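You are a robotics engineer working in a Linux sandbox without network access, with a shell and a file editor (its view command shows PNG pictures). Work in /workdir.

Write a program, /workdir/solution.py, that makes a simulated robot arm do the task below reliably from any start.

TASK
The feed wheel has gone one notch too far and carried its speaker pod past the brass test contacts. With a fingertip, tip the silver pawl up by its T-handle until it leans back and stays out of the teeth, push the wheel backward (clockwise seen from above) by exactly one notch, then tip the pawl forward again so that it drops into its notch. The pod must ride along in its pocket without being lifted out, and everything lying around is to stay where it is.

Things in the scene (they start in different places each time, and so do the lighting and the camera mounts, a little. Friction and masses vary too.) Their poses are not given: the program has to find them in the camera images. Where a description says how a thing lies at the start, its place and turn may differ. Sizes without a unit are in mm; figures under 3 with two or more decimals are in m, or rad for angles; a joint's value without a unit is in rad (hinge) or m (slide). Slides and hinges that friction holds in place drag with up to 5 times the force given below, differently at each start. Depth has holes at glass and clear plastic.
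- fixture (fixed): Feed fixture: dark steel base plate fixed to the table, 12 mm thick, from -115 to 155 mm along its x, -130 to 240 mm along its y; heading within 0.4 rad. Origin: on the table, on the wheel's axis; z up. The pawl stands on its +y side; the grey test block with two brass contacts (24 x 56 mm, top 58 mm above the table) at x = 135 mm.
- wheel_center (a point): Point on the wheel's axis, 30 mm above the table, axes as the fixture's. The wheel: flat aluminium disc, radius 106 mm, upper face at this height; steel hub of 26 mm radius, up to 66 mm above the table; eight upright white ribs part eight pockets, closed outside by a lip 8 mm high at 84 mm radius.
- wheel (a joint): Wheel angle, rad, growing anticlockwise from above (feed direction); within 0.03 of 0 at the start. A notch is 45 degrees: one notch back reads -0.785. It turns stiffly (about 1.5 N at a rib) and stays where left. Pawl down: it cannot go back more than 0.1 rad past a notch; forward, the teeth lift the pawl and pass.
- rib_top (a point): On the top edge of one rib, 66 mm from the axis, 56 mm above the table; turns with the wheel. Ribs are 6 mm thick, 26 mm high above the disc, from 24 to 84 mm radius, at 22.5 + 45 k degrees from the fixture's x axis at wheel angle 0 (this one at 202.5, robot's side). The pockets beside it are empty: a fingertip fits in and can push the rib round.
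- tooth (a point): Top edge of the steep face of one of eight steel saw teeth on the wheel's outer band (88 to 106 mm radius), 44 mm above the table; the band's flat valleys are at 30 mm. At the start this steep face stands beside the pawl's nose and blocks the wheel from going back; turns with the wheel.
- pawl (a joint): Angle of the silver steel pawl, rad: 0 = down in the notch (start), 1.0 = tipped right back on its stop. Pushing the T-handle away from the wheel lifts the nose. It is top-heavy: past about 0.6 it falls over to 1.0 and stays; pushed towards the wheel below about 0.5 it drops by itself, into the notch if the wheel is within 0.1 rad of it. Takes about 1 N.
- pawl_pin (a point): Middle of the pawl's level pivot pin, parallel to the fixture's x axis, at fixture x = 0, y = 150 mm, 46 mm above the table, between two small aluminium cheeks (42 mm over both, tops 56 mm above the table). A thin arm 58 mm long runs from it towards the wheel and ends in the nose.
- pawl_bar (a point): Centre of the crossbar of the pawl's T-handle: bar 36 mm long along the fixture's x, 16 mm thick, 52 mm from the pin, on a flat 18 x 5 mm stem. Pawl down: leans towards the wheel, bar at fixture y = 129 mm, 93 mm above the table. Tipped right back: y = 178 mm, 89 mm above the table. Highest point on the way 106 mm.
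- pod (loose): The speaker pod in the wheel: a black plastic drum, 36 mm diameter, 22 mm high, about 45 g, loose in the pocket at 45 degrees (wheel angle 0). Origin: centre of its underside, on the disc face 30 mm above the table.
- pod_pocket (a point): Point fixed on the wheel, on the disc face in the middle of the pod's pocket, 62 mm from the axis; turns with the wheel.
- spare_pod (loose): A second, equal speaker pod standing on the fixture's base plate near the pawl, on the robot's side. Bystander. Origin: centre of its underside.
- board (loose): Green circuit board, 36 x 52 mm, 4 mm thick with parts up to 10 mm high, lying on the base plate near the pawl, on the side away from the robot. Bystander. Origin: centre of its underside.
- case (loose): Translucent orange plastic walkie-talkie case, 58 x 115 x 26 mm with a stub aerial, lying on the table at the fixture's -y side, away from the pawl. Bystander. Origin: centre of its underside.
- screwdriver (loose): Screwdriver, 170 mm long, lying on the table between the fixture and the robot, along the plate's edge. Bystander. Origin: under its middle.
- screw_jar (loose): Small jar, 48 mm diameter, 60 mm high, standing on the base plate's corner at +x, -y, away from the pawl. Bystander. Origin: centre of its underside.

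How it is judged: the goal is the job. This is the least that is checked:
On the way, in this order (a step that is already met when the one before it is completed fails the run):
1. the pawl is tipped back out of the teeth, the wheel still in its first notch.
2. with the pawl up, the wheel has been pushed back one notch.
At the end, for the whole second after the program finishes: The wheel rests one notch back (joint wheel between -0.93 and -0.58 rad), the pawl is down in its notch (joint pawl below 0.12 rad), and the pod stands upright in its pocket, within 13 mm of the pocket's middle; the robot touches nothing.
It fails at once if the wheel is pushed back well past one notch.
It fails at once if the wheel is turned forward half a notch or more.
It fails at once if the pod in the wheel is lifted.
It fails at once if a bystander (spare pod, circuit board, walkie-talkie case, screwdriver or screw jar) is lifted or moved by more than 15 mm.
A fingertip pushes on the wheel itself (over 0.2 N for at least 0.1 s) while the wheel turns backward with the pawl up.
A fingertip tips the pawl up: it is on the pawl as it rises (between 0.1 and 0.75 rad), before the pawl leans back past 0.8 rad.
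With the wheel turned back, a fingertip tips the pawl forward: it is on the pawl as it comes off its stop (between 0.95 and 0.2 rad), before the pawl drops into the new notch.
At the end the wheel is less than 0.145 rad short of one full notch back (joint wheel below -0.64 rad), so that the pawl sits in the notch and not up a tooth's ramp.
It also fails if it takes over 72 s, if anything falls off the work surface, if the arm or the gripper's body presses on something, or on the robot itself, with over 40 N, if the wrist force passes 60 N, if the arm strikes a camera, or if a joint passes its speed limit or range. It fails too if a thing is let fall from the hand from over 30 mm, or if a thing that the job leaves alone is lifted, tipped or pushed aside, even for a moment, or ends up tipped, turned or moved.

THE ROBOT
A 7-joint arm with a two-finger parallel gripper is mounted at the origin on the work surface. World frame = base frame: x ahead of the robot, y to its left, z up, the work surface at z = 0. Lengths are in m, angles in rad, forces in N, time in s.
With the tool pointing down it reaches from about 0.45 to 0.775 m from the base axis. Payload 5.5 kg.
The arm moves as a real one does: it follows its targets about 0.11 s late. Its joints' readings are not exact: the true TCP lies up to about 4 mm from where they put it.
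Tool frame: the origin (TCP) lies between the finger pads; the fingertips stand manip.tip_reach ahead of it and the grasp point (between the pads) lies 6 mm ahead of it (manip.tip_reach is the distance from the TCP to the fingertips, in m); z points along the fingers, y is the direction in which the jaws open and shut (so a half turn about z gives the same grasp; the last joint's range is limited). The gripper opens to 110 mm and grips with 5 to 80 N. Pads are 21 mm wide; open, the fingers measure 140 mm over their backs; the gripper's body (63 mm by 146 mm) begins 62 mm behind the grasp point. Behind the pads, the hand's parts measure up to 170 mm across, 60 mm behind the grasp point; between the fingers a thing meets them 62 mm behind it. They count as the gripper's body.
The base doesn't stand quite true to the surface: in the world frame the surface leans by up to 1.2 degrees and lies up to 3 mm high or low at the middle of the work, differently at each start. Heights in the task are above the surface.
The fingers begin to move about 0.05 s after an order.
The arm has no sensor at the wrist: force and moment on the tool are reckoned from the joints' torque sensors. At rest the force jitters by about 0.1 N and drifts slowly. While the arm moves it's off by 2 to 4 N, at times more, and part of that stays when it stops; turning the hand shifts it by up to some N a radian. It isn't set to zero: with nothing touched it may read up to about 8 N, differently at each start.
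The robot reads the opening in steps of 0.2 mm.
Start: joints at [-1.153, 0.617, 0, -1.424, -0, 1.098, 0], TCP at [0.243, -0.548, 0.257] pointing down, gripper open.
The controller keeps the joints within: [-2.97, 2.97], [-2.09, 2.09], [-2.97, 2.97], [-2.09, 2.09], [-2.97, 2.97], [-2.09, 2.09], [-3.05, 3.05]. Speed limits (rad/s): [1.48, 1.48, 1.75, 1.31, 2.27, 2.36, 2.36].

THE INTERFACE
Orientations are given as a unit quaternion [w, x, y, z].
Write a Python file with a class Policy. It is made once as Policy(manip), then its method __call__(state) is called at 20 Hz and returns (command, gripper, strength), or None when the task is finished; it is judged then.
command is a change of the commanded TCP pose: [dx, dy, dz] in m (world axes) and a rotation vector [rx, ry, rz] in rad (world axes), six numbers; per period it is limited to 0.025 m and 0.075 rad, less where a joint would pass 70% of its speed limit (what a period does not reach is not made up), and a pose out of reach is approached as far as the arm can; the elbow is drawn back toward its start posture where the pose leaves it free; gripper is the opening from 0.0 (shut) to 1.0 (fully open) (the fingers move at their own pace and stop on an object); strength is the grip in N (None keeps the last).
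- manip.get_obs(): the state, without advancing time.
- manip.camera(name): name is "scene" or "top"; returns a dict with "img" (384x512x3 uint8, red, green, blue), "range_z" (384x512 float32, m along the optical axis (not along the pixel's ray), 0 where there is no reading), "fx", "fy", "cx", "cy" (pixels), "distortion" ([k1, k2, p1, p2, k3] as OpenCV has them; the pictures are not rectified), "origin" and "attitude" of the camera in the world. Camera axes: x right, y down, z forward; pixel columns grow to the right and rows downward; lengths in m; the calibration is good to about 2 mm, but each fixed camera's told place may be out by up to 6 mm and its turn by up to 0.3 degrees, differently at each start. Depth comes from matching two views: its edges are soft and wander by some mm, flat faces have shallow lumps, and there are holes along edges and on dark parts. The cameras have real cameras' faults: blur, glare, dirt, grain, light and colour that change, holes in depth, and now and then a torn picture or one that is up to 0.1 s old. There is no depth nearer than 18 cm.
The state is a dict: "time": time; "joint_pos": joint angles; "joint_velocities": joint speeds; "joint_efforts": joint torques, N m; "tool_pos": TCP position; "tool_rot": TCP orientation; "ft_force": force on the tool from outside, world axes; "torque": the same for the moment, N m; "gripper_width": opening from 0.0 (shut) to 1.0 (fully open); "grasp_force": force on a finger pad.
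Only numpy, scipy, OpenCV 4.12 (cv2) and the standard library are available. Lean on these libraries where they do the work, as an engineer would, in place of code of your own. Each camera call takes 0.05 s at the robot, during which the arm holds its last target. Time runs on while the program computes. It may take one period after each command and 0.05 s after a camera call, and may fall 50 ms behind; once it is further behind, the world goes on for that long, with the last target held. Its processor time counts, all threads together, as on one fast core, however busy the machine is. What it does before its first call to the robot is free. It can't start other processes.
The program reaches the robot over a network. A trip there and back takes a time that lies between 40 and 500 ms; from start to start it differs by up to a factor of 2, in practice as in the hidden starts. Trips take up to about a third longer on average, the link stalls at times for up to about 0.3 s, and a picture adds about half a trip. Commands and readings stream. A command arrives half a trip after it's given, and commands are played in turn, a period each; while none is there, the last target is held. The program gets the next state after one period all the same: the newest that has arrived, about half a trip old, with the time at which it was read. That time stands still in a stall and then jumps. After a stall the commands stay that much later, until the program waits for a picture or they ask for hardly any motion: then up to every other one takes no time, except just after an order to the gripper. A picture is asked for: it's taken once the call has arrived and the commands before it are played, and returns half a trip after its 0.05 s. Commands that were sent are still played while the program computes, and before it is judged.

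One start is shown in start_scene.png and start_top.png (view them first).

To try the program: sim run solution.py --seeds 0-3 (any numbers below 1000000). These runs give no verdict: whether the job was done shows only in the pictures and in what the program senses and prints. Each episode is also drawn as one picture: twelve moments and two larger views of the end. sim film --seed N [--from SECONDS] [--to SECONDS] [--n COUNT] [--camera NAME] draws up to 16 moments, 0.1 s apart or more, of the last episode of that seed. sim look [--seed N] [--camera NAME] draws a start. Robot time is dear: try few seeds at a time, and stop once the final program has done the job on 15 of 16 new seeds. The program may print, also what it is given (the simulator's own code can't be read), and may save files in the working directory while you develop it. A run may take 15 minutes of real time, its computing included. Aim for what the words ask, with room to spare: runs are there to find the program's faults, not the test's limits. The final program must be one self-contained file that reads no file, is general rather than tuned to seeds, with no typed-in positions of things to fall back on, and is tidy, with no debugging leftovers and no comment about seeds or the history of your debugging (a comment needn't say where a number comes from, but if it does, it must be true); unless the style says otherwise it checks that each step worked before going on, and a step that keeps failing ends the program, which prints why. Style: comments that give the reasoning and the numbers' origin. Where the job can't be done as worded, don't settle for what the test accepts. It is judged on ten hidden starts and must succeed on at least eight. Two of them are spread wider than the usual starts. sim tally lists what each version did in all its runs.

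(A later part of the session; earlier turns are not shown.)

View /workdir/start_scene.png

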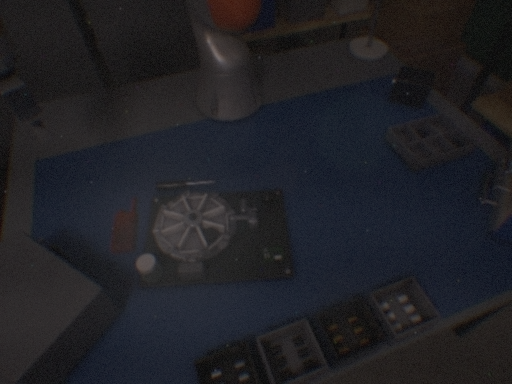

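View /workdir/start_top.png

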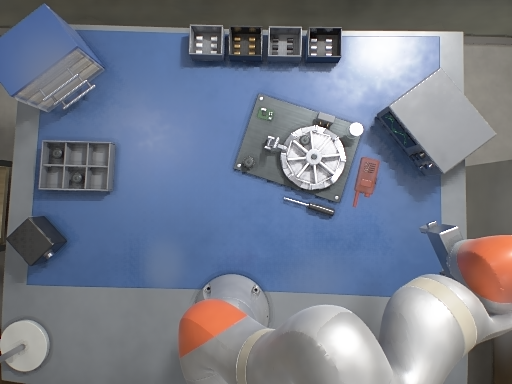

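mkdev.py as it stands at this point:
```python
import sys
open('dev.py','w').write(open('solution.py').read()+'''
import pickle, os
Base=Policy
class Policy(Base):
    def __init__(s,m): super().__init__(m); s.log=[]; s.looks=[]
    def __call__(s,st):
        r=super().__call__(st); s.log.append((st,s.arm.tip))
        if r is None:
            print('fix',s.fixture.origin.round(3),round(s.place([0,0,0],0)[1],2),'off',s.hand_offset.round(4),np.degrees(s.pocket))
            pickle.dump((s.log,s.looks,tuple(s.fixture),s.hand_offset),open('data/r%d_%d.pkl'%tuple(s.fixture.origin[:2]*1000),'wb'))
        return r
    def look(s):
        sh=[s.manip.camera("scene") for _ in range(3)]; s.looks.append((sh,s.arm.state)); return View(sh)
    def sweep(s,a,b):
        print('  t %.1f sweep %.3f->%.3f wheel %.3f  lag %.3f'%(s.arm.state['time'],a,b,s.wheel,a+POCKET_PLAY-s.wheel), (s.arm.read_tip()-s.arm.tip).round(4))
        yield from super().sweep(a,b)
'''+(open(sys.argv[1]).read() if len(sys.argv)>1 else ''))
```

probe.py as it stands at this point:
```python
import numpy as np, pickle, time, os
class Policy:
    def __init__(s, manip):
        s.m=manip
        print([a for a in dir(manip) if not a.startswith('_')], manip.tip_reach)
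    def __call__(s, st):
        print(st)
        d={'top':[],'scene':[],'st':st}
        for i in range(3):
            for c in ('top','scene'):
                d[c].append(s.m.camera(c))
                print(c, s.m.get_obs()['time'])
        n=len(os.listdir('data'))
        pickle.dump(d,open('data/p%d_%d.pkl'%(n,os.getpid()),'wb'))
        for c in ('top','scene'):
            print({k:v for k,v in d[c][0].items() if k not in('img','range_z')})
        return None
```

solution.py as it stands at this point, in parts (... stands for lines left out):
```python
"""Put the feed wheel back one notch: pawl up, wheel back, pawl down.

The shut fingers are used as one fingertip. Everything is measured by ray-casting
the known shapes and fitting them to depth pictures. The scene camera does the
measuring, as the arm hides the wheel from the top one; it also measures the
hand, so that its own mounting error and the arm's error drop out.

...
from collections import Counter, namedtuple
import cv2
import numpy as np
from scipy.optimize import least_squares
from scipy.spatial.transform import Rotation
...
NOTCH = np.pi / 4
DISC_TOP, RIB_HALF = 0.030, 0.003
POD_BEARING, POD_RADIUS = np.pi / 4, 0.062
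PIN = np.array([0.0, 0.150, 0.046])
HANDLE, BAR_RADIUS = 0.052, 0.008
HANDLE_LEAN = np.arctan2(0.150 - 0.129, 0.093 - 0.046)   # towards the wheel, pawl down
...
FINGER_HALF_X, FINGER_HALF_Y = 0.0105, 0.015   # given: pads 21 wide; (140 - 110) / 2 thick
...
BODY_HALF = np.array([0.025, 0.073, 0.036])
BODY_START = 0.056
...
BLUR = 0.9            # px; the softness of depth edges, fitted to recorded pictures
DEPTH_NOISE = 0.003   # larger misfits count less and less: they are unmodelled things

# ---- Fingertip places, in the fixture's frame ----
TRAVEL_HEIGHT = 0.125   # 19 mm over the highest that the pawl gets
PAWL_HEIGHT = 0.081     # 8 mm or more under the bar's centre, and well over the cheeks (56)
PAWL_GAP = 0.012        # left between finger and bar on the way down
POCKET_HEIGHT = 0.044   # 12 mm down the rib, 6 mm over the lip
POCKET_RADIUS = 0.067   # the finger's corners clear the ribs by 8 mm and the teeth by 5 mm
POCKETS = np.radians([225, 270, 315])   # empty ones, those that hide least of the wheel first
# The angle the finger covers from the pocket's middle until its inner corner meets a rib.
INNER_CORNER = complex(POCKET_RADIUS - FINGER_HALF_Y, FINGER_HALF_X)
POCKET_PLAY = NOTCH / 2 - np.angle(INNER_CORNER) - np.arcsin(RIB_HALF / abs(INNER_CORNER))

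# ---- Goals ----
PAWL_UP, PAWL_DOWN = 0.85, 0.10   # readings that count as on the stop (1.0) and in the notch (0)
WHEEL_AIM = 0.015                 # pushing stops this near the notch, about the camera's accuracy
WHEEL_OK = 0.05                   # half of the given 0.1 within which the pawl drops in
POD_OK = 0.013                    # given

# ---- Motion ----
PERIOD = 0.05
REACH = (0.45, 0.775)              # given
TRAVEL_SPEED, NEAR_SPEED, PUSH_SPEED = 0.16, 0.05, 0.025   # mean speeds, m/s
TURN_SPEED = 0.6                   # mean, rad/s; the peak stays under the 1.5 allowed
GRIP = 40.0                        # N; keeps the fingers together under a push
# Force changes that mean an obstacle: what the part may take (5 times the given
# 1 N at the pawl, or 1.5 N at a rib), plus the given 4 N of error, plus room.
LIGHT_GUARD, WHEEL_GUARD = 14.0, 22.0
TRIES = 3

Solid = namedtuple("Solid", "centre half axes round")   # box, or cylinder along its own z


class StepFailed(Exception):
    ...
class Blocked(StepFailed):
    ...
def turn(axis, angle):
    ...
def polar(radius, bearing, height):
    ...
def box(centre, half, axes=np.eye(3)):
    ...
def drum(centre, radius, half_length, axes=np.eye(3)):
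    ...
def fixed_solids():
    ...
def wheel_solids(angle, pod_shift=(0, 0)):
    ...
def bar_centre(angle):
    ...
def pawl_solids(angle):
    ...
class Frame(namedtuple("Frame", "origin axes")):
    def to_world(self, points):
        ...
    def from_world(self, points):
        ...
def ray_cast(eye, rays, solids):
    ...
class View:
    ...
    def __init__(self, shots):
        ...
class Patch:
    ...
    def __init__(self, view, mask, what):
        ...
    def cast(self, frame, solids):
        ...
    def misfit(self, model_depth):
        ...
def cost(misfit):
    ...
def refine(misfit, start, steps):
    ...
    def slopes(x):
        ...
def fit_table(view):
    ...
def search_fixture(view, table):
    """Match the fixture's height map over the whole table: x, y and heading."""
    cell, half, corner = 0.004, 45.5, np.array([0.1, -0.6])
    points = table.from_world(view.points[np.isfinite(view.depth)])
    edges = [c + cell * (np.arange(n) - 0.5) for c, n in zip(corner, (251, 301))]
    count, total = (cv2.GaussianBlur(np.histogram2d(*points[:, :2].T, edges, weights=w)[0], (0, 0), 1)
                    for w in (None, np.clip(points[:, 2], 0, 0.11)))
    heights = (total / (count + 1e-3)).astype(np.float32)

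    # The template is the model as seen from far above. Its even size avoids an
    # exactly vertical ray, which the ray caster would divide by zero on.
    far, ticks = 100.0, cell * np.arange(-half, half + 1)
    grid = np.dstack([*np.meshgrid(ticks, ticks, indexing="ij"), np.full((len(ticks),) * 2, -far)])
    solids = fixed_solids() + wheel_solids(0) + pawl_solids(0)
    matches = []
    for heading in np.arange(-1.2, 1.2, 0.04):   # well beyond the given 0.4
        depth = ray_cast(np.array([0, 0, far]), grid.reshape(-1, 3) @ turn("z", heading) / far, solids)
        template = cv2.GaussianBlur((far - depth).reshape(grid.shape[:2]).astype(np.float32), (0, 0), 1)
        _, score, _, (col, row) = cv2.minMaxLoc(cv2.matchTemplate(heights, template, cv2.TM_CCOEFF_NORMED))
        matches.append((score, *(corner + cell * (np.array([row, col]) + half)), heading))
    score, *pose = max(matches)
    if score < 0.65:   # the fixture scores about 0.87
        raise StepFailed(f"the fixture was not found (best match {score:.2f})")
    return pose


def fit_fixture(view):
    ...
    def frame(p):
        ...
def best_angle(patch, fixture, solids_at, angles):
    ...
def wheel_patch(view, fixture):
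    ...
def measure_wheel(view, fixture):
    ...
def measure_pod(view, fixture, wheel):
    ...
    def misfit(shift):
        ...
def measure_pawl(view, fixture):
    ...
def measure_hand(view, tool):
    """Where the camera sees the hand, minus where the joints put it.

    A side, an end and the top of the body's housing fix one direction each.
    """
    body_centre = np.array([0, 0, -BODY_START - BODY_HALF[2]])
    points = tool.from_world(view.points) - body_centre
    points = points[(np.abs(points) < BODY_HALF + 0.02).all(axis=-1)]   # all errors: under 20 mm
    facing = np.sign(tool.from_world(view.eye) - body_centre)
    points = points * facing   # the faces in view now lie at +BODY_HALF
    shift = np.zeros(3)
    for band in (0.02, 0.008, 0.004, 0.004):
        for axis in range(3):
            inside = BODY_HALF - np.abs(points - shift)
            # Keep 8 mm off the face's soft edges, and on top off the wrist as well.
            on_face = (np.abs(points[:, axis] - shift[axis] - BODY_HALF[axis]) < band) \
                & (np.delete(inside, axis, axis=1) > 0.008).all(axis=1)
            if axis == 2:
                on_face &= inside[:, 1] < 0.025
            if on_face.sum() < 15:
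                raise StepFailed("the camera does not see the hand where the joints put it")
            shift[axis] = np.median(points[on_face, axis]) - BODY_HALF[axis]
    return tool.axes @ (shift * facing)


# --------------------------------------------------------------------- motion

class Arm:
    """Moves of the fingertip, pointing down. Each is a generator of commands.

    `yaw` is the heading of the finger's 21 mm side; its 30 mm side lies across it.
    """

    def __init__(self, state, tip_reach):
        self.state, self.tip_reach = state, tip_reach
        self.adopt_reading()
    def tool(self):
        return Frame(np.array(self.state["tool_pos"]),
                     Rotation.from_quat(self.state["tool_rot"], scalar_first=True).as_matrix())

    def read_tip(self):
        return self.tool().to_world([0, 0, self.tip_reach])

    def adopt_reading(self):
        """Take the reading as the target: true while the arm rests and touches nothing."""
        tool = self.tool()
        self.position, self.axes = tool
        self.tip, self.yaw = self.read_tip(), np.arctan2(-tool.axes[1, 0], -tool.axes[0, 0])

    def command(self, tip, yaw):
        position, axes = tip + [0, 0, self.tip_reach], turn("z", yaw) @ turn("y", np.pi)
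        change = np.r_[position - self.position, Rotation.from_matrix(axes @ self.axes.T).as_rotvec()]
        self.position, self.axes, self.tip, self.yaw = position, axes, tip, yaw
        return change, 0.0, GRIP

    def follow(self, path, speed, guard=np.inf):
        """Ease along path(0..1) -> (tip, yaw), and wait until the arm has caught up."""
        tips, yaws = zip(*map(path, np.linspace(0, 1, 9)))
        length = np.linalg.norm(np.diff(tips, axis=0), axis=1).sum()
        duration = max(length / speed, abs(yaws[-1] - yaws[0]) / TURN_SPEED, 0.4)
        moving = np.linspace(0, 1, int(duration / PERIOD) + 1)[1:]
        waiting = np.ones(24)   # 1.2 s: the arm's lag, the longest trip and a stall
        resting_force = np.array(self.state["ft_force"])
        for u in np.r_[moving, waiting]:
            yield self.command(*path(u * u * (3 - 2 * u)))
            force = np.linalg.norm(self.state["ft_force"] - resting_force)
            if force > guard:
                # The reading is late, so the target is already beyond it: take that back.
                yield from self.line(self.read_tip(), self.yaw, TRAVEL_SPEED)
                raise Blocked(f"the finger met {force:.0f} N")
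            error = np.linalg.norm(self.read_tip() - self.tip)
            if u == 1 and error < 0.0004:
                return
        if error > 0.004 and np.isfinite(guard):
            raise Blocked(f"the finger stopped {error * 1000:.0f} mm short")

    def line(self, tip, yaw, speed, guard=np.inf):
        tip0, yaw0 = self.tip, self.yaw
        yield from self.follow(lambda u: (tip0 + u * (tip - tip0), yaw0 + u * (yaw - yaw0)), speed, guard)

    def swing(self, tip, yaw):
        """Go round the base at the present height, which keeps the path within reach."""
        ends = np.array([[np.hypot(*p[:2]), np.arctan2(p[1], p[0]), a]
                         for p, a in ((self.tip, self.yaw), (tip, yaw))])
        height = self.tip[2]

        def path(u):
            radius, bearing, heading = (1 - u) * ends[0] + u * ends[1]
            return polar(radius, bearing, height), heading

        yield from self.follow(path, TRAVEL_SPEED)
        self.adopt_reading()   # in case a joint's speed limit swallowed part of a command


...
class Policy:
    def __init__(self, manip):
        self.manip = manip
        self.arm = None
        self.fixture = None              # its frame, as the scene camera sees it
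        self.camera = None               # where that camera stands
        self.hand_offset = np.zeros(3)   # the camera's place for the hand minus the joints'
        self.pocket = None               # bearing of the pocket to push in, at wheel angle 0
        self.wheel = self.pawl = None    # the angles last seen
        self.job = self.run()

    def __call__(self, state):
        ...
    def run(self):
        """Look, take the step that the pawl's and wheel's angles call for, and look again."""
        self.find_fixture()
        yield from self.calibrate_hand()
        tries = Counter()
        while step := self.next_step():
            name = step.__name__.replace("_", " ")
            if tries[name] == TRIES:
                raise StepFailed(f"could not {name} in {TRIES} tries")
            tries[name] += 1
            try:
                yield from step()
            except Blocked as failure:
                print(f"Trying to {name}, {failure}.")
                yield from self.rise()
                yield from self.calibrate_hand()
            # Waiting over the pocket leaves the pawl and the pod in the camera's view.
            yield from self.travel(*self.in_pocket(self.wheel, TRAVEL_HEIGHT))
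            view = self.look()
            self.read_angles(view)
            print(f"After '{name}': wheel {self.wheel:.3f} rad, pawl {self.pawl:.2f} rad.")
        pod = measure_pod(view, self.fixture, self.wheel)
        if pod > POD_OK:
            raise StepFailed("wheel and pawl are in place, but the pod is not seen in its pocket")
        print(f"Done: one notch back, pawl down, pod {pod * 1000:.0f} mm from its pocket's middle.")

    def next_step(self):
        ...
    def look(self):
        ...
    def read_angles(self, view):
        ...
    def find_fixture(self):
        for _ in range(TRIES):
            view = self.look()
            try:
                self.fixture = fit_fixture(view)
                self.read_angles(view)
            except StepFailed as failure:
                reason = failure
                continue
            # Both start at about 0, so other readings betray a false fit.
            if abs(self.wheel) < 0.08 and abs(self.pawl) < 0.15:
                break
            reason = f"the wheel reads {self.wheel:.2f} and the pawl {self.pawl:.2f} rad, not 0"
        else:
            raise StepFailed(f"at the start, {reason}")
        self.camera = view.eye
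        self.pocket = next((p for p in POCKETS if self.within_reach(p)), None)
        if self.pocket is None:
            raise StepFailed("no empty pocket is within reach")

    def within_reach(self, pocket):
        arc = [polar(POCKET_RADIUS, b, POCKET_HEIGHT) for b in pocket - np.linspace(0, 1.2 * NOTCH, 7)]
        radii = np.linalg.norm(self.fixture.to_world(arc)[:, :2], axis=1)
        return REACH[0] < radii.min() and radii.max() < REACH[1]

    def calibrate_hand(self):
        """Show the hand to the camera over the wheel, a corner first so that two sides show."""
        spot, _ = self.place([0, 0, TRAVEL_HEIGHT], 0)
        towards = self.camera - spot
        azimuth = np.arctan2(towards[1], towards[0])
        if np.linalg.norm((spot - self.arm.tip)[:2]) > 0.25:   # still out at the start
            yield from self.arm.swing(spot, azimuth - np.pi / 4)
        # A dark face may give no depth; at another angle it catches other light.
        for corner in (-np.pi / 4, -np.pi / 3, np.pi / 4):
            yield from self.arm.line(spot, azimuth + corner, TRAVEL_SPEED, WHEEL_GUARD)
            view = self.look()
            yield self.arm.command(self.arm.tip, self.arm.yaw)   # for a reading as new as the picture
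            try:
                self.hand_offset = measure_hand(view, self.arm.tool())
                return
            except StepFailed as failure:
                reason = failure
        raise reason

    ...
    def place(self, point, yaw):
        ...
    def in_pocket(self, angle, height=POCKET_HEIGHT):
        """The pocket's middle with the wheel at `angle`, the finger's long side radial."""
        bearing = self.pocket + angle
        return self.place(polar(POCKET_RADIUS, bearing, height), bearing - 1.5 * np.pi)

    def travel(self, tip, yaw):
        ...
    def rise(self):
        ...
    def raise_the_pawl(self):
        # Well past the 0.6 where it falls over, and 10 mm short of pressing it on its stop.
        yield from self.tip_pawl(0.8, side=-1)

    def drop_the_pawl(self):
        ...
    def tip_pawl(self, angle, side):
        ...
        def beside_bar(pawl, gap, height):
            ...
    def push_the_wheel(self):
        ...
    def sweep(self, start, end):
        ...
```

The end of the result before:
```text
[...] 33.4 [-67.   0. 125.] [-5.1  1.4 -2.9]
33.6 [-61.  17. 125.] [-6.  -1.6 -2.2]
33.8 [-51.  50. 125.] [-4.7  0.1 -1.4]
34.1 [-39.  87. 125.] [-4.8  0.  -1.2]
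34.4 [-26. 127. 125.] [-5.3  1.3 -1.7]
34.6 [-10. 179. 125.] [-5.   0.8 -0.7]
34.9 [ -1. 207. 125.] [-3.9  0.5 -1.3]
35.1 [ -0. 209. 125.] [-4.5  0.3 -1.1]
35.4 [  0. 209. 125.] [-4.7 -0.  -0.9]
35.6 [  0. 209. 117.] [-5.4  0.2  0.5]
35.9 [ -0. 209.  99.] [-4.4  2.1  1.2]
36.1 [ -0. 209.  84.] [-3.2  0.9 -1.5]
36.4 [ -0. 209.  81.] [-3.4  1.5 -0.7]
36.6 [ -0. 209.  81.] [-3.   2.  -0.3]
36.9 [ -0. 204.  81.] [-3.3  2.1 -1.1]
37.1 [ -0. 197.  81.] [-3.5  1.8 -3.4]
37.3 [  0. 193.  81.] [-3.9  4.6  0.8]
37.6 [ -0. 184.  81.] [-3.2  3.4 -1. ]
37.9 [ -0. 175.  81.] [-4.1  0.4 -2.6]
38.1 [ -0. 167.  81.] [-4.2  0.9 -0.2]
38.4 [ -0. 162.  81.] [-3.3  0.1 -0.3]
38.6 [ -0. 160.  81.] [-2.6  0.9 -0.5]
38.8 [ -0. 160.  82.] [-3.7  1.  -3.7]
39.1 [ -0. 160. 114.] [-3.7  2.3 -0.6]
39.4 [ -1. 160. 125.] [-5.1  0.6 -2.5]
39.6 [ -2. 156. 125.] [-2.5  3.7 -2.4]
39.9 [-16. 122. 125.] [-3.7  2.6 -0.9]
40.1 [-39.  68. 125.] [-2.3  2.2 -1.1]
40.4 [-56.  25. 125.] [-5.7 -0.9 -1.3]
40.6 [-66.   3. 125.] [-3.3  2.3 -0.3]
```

```bash
cd /workdir; python3 mkdev.py; sim run dev.py --seeds 0-2; cat > force.txt <<'E'
POCKETS=POCKETS[2:]
E
python3 mkdev.py force.txt; sim run dev.py --seeds 5; echo 'POCKETS=POCKETS[1:]' > force.txt; python3 mkdev.py force.txt; sim run dev.py --seeds 6
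```

View /workdir/pics/part_0_4.png

```text
seed 0: ran (35.47 s, 0.89 s of it while the program computed)
  peaks (forces smoothed over 0.04 s; joint_speed as a share of its limit): {'wrist_N': 9.81, 'joint_speed': 0.51}
  printed:
    After 'raise the pawl': wheel 0.022 rad, pawl 0.99 rad.
      t 16.5 sweep 0.022->-0.772 wheel 0.022  lag 0.137 [-0.      0.0002  0.0002]
      t 19.8 sweep -0.772->-0.922 wheel -0.635  lag 0.000 [ 0.0004 -0.0003  0.0001]
      t 22.1 sweep -0.922->-0.854 wheel -0.783  lag -0.002 [ 0.0004 -0.0003  0.0001]
    After 'push the wheel': wheel -0.783 rad, pawl 0.96 rad.
    After 'drop the pawl': wheel -0.782 rad, pawl -0.00 rad.
    Done: one notch back, pawl down, pod 1 mm from its pocket's middle.
    fix [ 0.573 -0.007  0.013] 0.11 off [-0.002   0.      0.0094] 225.0
seed 1: ran (33.78 s, 0.98 s of it while the program computed)
  peaks (forces smoothed over 0.04 s; joint_speed as a share of its limit): {'wrist_N': 5.6, 'joint_speed': 0.52}
  printed:
    After 'raise the pawl': wheel -0.006 rad, pawl 0.99 rad.
      t 17.7 sweep -0.006->-0.772 wheel -0.006  lag 0.137 [-0.0001  0.0002  0.0003]
      t 20.0 sweep -0.772->-0.907 wheel -0.651  lag 0.015 [ 0.0004 -0.      0.0001]
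      t 21.3 sweep -0.907->-0.839 wheel -0.783  lag 0.013 [ 0.0004 -0.0001  0.0001]
    After 'push the wheel': wheel -0.786 rad, pawl 0.98 rad.
    After 'drop the pawl': wheel -0.782 rad, pawl -0.01 rad.
    Done: one notch back, pawl down, pod 1 mm from its pocket's middle.
    fix [ 0.596  0.107 -0.003] 0.55 off [ 0.0001  0.0005 -0.0003] 225.0
seed 2: ran (35.56 s, 1.19 s of it while the program computed)
  peaks (forces smoothed over 0.04 s; joint_speed as a share of its limit): {'wrist_N': 5.06, 'joint_speed': 0.49}
  printed:
    After 'raise the pawl': wheel 0.007 rad, pawl 1.01 rad.
      t 17.9 sweep 0.007->-0.772 wheel 0.007  lag 0.137 [-0.      0.0004  0.0001]
      t 20.2 sweep -0.772->-0.897 wheel -0.661  lag 0.025 [ 0.0002 -0.0002  0.    ]
      t 21.7 sweep -0.897->-0.828 wheel -0.781  lag 0.022 [ 0.0001 -0.      0.    ]
    After 'push the wheel': wheel -0.781 rad, pawl 1.01 rad.
    After 'drop the pawl': wheel -0.782 rad, pawl 0.02 rad.
    Done: one notch back, pawl down, pod 1 mm from its pocket's middle.
    fix [ 0.591  0.    -0.002] -0.07 off [-0.0037  0.0062 -0.0012] 225.0
seed 0 drawn, picture: /workdir/pics/film_12_0.png
seed 1 drawn, picture: /workdir/pics/film_12_1.png
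seed 2 drawn, picture: /workdir/pics/film_12_2.png
3 run
seed 5: ran (38.23 s, 0.7 s of it while the program computed)
  peaks (forces smoothed over 0.04 s; joint_speed as a share of its limit): {'wrist_N': 4.24, 'joint_speed': 0.45}
  printed:
    After 'raise the pawl': wheel -0.024 rad, pawl 0.99 rad.
      t 19.6 sweep -0.024->-0.772 wheel -0.024  lag 0.137 [-0.0001  0.0002  0.0001]
      t 21.8 sweep -0.772->-0.919 wheel -0.639  lag 0.003 [0.0003 0.0002 0.0001]
      t 23.0 sweep -0.919->-0.851 wheel -0.787  lag 0.005 [0.0003 0.0002 0.0001]
    After 'push the wheel': wheel -0.784 rad, pawl 0.99 rad.
    After 'drop the pawl': wheel -0.786 rad, pawl 0.00 rad.
    Done: one notch back, pawl down, pod 2 mm from its pocket's middle.
    fix [0.535 0.085 0.002] -0.18 off [-0.0022  0.0011  0.001 ] 315.0
seed 5 drawn, picture: /workdir/pics/film_13_5.png
1 run
seed 6: ran (36.69 s, 0.74 s of it while the program computed)
  peaks (forces smoothed over 0.04 s; joint_speed as a share of its limit): {'wrist_N': 7.88, 'joint_speed': 0.51}
  printed:
    After 'raise the pawl': wheel 0.028 rad, pawl 0.98 rad.
      t 18.6 sweep 0.028->-0.772 wheel 0.028  lag 0.137 [-0.0001  0.0003  0.0001]
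      t 21.8 sweep -0.772->-0.926 wheel -0.632  lag -0.004 [0.0005 0.     0.0001]
      t 24.1 sweep -0.926->-0.857 wheel -0.791  lag 0.002 [ 0.0006 -0.      0.0001]
    After 'push the wheel': wheel -0.790 rad, pawl 0.98 rad.
    After 'drop the pawl': wheel -0.790 rad, pawl -0.00 rad.
    Done: one notch back, pawl down, pod 2 mm from its pocket's middle.
    fix [0.547 0.019 0.004] 0.04 off [0.0007 0.0022 0.0027] 270.0
seed 6 drawn, picture: /workdir/pics/film_14_6.png
1 run
```

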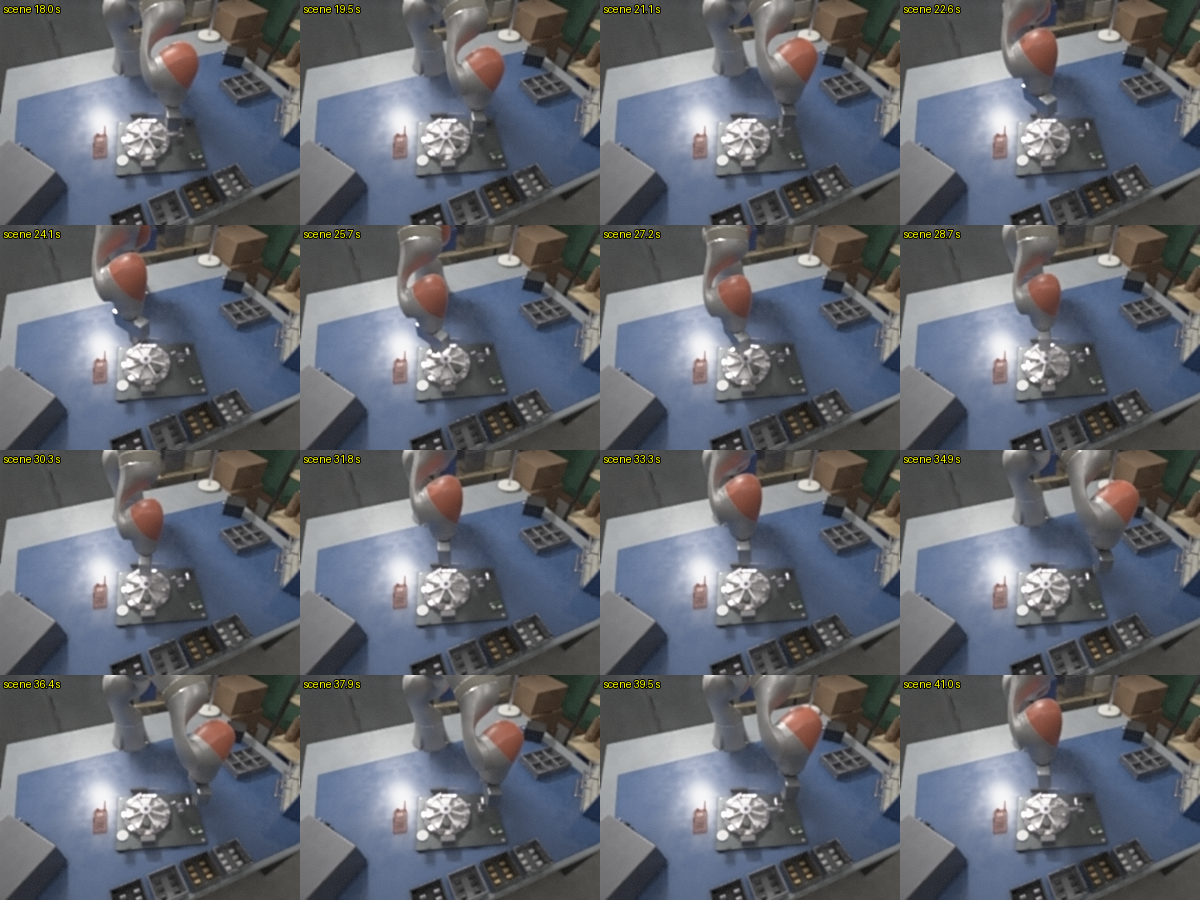

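```bash
cd /workdir; python3 - <<'E'
s=open('solution.py').read()
a=s.index("        moving = np.linspace"); b=s.index("    def line(")
s=s[:a]+'''        resting_force = np.array(self.state["ft_force"])
        for u in np.linspace(0, 1, int(duration / PERIOD) + 1)[1:]:
            yield self.command(*path(u * u * (3 - 2 * u)))
            yield from self.check_force(resting_force, guard)

        # A loaded arm stops a little short. Standing for 0.5 s of the readings' own
        # time then counts as arrived, which a stall of the link (0.3 s) cannot fake.
        stood_at, since = self.read_tip(), self.state["time"]
        while self.error() > 0.0004 and self.state["time"] - since < 0.5:
            yield self.hold()
            yield from self.check_force(resting_force, guard)
            if np.linalg.norm(self.read_tip() - stood_at) > 0.0002:
                stood_at, since = self.read_tip(), self.state["time"]
        shortfall = self.error()
        if shortfall > 0.001:
            # More than a push bends the arm: it met a limit of reach or speed, and
            # the controller does not make that up.
            self.adopt_reading()
        if shortfall > 0.004 and np.isfinite(guard):
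            raise Blocked(f"the finger stopped {shortfall * 1000:.0f} mm short")

    def check_force(self, resting_force, guard):
        force = np.linalg.norm(self.state["ft_force"] - resting_force)
        if force > guard:
            # The reading is late, so the target is already beyond it: take that back.
            yield from self.line(self.read_tip(), self.yaw, TRAVEL_SPEED)
            raise Blocked(f"the finger met {force:.0f} N")

'''+s[b:]
s=s.replace('''    def follow(''','''    def hold(self):
        return self.command(self.tip, self.yaw)

    def follow(''')
s=s.replace('''    def adopt_reading(self):
        """Take the reading as the target: true while the arm rests and touches nothing."""
''','''    def error(self):
        return np.linalg.norm(self.read_tip() - self.tip)

    def adopt_reading(self):
        """Commands are changes of a target that is not reported; at rest it is the reading."""
''')
s=s.replace("        self.adopt_reading()   # in case a joint's speed limit swallowed part of a command\n","")
s=s.replace("            yield self.arm.command(self.arm.tip, self.arm.yaw)   #","            yield self.arm.hold()   #")
s=s.replace("WHEEL_GUARD","HEAVY_GUARD").replace("ribs by 8 mm","ribs by 7 mm").replace("and 10 mm short of pressing","and 9 mm short of pressing")
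s=s.replace("pushing stops this near the notch, about the camera's accuracy","pushing stops this near the notch: under 1 mm at the finger")
s=s.replace("yield from self.arm.line(spot, azimuth + corner, TRAVEL_SPEED, HEAVY_GUARD)","yield from self.travel(spot, azimuth + corner)")
s=s.replace('''"""Put the feed''','''"""Put the feed''')
open('solution.py','w').write(s)
E
cat > t3.py <<'E'
import pickle,glob,copy,numpy as np,cv2, solution as S
from solution import *
rng=np.random.default_rng(0)
def spoil(sh,frac):
    sh=copy.deepcopy(sh); n=cv2.GaussianBlur(rng.normal(size=(384,512)),(0,0),2.5)
    g=cv2.GaussianBlur(sh[0]['img'].mean(2),(0,0),1); dark=g<np.percentile(g,70)
    for s in sh: s['range_z'][(n<np.quantile(n,frac))&dark]=0
    return sh
mm=cv2.minMaxLoc; sc=[]
def spy(x): r=mm(x); sc.append(r[1]); return r
cv2.minMaxLoc=spy
for f in sorted(glob.glob('data/r*.pkl')):
    log,looks,F,off=pickle.load(open(f,'rb')); F=Frame(*F)
    print(f,'bright',looks[0][0][0]['img'].mean().round(), 'q7max',max(abs(s['joint_pos'][6]) for s,_ in log).round(2))
    for frac in (0,.4,.7):
        sc.clear()
        try:
            G=fit_fixture(View(spoil(looks[0][0],frac))); st=looks[1][1]; T=Rotation.from_quat(st['tool_rot'],scalar_first=True).as_matrix()
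            v=View(spoil(looks[1][0],frac)); e=[]
            for k in range(12):
                d=rng.normal(size=3); d*=.016/np.linalg.norm(d)
                try: e.append(np.linalg.norm(measure_hand(v,Frame(st['tool_pos']+off-d,T))-d))
                except StepFailed: e.append(np.nan)
            vs=[View(spoil(l[0],frac)) for l in looks[2:]]
            print('  ',frac,'score %.2f'%max(sc),((G.origin-F.origin)*1e3).round(1),'hand err %.1f fails %d'%(np.nanmax(e)*1e3,np.isnan(e).sum()),np.round([measure_wheel(v,G) for v in vs],3),np.round([measure_pawl(v,G) for v in vs],2),round(measure_pod(vs[-1],G,-.785),4),measure_pod(vs[0],G,-.785))
        except StepFailed as x: print('  ',frac,x)
E
OMP_NUM_THREADS=1 python3 t3.py
cat > inj.txt <<'E'
    n=0
    def raise_the_pawl(s):
        s.n+=1
        yield from s.tip_pawl(.3 if s.n==1 else .8,-1)
    def push_the_wheel(s):
        if s.n<5: s.n=5; s.hand_offset=s.hand_offset-[0,0,.018]
        yield from super().push_the_wheel()
E
python3 mkdev.py inj.txt; sim run dev.py --seeds 7
```

```text
data/r535_85.pkl bright 48.0 q7max 2.13
   0 score 0.85 [0. 0. 0.] hand err 0.1 fails 0 [-0.024 -0.639 -0.787 -0.784 -0.786] [0.99 0.99 0.99 0.99 0.  ] 0.0019 0.0451781418936207
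   0.4 score 0.84 [ 0.1 -0.1  0.1] hand err 0.2 fails 0 [-0.024 -0.637 -0.787 -0.783 -0.786] [0.99 0.99 0.99 0.99 0.  ] 0.002 0.04799448203205736
   0.7 score 0.84 [ 0.2 -0.1  0. ] hand err 0.3 fails 0 [-0.024 -0.639 -0.787 -0.785 -0.787] [0.99 1.   0.99 1.   0.  ] 0.0023 0.04825584862102347
data/r547_18.pkl bright 63.0 q7max 1.87
   0 score 0.86 [0. 0. 0.] hand err 0.2 fails 0 [ 0.028 -0.632 -0.791 -0.79  -0.79 ] [ 0.98  0.97  0.97  0.98 -0.  ] 0.002 inf
   0.4 score 0.84 [0.1 0.  0.1] hand err 0.3 fails 0 [ 0.026 -0.634 -0.792 -0.792 -0.791] [ 0.98  0.98  0.97  0.97 -0.  ] 0.0026 inf
   0.7 score 0.82 [0.2 0.  0.2] hand err 0.6 fails 0 [ 0.027 -0.631 -0.791 -0.791 -0.79 ] [ 0.98  0.98  0.97  0.98 -0.  ] 0.0036 inf
data/r572_-6.pkl bright 58.0 q7max 1.8
   0 score 0.88 [0. 0. 0.] hand err 0.2 fails 0 [ 0.022 -0.635 -0.783 -0.783 -0.782] [ 0.99  0.97  0.97  0.96 -0.  ] 0.001 inf
   0.4 score 0.87 [ 0.1 -0.2  0.1] hand err 0.2 fails 0 [ 0.024 -0.633 -0.781 -0.781 -0.779] [ 0.97  0.97  0.97  0.96 -0.  ] 0.001 inf
   0.7 score 0.87 [ 0.1 -0.3  0.1] hand err 0.2 fails 0 [ 0.024 -0.633 -0.78  -0.781 -0.779] [ 0.98  0.97  0.97  0.96 -0.  ] 0.001 0.052334628823886696
data/r572_8.pkl bright 68.0 q7max 1.9
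   0 score 0.87 [0. 0. 0.] hand err 0.3 fails 0 [-0.023 -0.615 -0.788 -0.79  -0.789] [1.04 1.03 1.04 1.04 0.  ] 0.0015 0.04924614191075407
   0.4 score 0.87 [0.  0.1 0. ] hand err 0.3 fails 0 [-0.023 -0.614 -0.788 -0.79  -0.788] [ 1.07  1.01  1.05  1.02 -0.  ] 0.0017 0.04251541503926687
   0.7 score 0.84 [ 0.1 -0.1  0.2] hand err 0.5 fails 0 [-0.023 -0.614 -0.789 -0.79  -0.79 ] [ 1.04  1.06  1.06  0.99 -0.  ] 0.002 0.049769521240974376
data/r578_-111.pkl bright 42.0 q7max 1.99
   0 score 0.87 [0. 0. 0.] hand err 0.1 fails 0 [ 0.009 -0.652 -0.78  -0.785 -0.783] [ 1.01  1.01  0.99  1.   -0.01] 0.0007 inf
   0.4 score 0.88 [-0.  -0.1 -0. ] hand err 0.2 fails 1 [ 0.009 -0.652 -0.78  -0.785 -0.783] [ 1.01  1.01  0.98  1.   -0.  ] 0.0007 inf
   0.7 score 0.83 [ 0.  -0.1  0. ] hand err 0.5 fails 2 [ 0.009 -0.651 -0.78  -0.784 -0.783] [ 1.01  1.    0.98  1.   -0.01] 0.0018 0.04788383316500854
data/r590_0.pkl bright 52.0 q7max 1.95
   0 score 0.87 [0. 0. 0.] hand err 0.1 fails 0 [ 0.007 -0.661 -0.781 -0.781 -0.782] [1.01 0.99 0.99 1.01 0.02] 0.0001 0.042865665672866295
   0.4 score 0.85 [ 0.1 -0.3  0.1] hand err 0.2 fails 2 [ 0.007 -0.658 -0.779 -0.778 -0.778] [1.01 0.99 0.99 1.01 0.03] 0.0009 0.04643697963135218
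   0.7 score 0.83 [ 0.1 -0.1  0.2] hand err 0.3 fails 0 [ 0.005 -0.662 -0.783 -0.783 -0.783] [1.01 0.99 1.   1.02 0.03] 0.0004 inf
data/r596_106.pkl bright 44.0 q7max 1.71
   0 score 0.85 [0. 0. 0.] hand err 0.2 fails 0 [-0.006 -0.651 -0.783 -0.786 -0.782] [ 0.99  0.98  0.98  0.98 -0.01] 0.001 inf
   0.4 score 0.85 [ 0.1 -0.1  0. ] hand err 0.2 fails 0 [-0.007 -0.652 -0.784 -0.787 -0.784] [ 1.    0.98  0.98  0.99 -0.01] 0.001 inf
   0.7 score 0.85 [ 0.  -0.2  0.1] hand err nan fails 12 [-0.003 -0.647 -0.78  -0.783 -0.778] [ 0.99  0.98  0.98  0.98 -0.01] 0.0005 inf
seed 7: stopped at 0.43 s: the program stopped with an error, or used up its computing time (0.43 s)
  peaks (forces smoothed over 0.04 s; joint_speed as a share of its limit): {'wrist_N': 0.04, 'joint_speed': 0.0}
  printed:
    AttributeError: 'NoneType' object has no attribute 'degrees'
    
    The above exception was the direct cause of the following exception:
    
    Traceback (most recent call last):
      File "/workdir/dev.py", line 607, in __call__
        print('fix',s.fixture.origin.round(3),round(s.place([0,0,0],0)[1],2),'off',s.hand_offset.round(4),np.degrees(s.pocket))
                                                                                                          ~~~~~~~~~~^^^^^^^^^^
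    TypeError: loop of ufunc does not support argument 0 of type NoneType which has no callable degrees method
    Stopped: no empty pocket is within reach.
1 run
/workdir/t3.py:25: RuntimeWarning: All-NaN axis encountered
  print('  ',frac,'score %.2f'%max(sc),((G.origin-F.origin)*1e3).round(1),'hand err %.1f fails %d'%(np.nanmax(e)*1e3,np.isnan(e).sum()),np.round([measure_wheel(v,G) for v in vs],3),np.round([measure_pawl(v,G) for v in vs],2),round(measure_pod(vs[-1],G,-.785),4),measure_pod(vs[0],G,-.785))
```

```bash
cd /workdir; wc -l solution.py; sim run probe.py --seeds 7 >/dev/null; sim look --seed 7 --camera top; python3 - <<'E'
import glob,pickle
from solution import *
d=pickle.load(open(sorted(glob.glob('data/p*.pkl'),key=lambda f:int(f[6:].split('_')[0]))[-1],'rb'))
for c in('top','scene'):
    F=fit_fixture(View(d[c])); print(F.origin,np.arctan2(F.axes[1,0],F.axes[0,0]))
E
ls pics
```

```text
598 solution.py
picture: /workdir/pics/look_1.png
[0.48967933 0.00120592 0.00444749] -0.6675438595538593
[0.48882485 0.00439118 0.00457071] -0.6692072157146024
film_12_0.png
film_12_1.png
film_12_2.png
film_13_5.png
film_14_6.png
film_7_4.png
film_9_3.png
film_9_4.png
look_1.png
part_0_4.png
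```

View /workdir/pics/look_1.png

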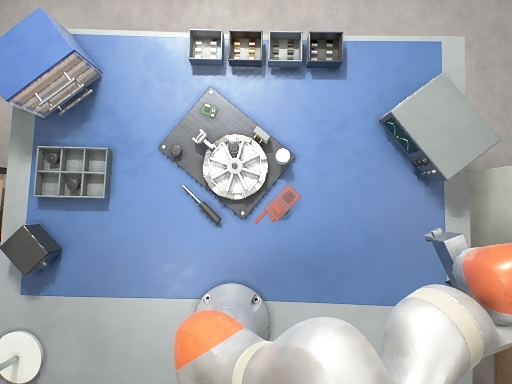

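```bash
cd /workdir; python3 - <<'E'
s=open('solution.py').read()
def rep(a,b):
    global s
    assert a in s,a
    s=s.replace(a,b)
rep("POCKETS = np.radians([225, 270, 315])   # empty ones, those that hide least of the wheel first\n",
    "POCKET = np.radians(225)   # empty, and on the robot's side, where the hand hides least\n")
rep("REACH = (0.45, 0.775)              # given\n",
"""REACH = (0.45, 0.775)              # given, for the tool pointing down
WRIST_TO_TIP = 0.284               # worked out from the joints' and the TCP's readings
MAX_LEAN = 0.4                     # the body still clears the pawl by over 10 mm
""")
rep('''"""Moves of the fingertip, pointing down. Each''','''"""Moves of the fingertip, pointing down where reach allows. Each''')
rep('''generator of commands.

    `yaw`''','''generator of commands.

    `yaw`''')
rep('''        position, axes = tip + [0, 0, self.tip_reach], turn("z", yaw) @ turn("y", np.pi)
''','''        # For a tip too near the base or too far from it, lean so that the wrist stays in reach.
        radius = np.hypot(*tip[:2])
        lean = np.clip((np.clip(radius, *REACH) - radius) / WRIST_TO_TIP, -MAX_LEAN, MAX_LEAN)
        leaning = Rotation.from_rotvec(lean * np.array([-tip[1], tip[0], 0]) / radius).as_matrix()
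        axes = leaning @ turn("z", yaw) @ turn("y", np.pi)
        position = tip - self.tip_reach * axes[:, 2]
''')
rep('''        self.camera = None               # where that camera stands
''','''        self.azimuth = None              # the world bearing from the wheel to that camera
''')
rep("        self.pocket = None               # bearing of the pocket to push in, at wheel angle 0\n","")
rep('''            # Waiting over the pocket leaves the pawl and the pod in the camera's view.
            yield from self.travel(*self.in_pocket(self.wheel, TRAVEL_HEIGHT))
''','''            yield from self.stand_aside()
''')
a=s.index("        self.camera = view.eye"); b=s.index("    def calibrate_hand")
s=s[:a]+'''        towards = view.eye - self.fixture.origin
        self.azimuth = np.arctan2(towards[1], towards[0])

    def stand_aside(self):
        """Wait 110 mm off the line of sight, across from the pawl, the hand's narrow end to the camera."""
        over_wheel, _ = self.place([0, 0, TRAVEL_HEIGHT], 0)
        aside = self.azimuth - np.pi / 2
        yield from self.travel(over_wheel + polar(0.110, aside, 0), aside)

'''+s[b:]
rep('''        towards = self.camera - spot
        azimuth = np.arctan2(towards[1], towards[0])
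''','')
rep("swing(spot, azimuth","swing(spot, self.azimuth"); rep("travel(spot, azimuth","travel(spot, self.azimuth")
rep("bearing = self.pocket + angle","bearing = POCKET + angle")
rep("on_face.sum() < 15","on_face.sum() < 10")
rep("# well beyond the given 0.4","# the given 0.4, with room for wide starts")
rep("scores about 0.87","scores about 0.85")
open('solution.py','w').write(s)
s=open('mkdev.py').read().replace(",np.degrees(s.pocket)","");open('mkdev.py','w').write(s)
E
mkdir -p looks; for i in $(seq 8 47); do p=$(sim look --seed $i --camera top | sed 's/picture: //'); mv $p looks/$i.png; done
python3 - <<'E'
import cv2,numpy as np
ims=[]
for i in range(8,48):
    im=cv2.imread(f'looks/{i}.png')[30:290,110:370].copy(); cv2.putText(im,str(i),(3,255),0,.8,(0,255,255),2); ims.append(im)
cv2.imwrite('v.png',np.vstack([np.hstack(ims[i:i+8]) for i in range(0,40,8)]))
E
```

View /workdir/v.png

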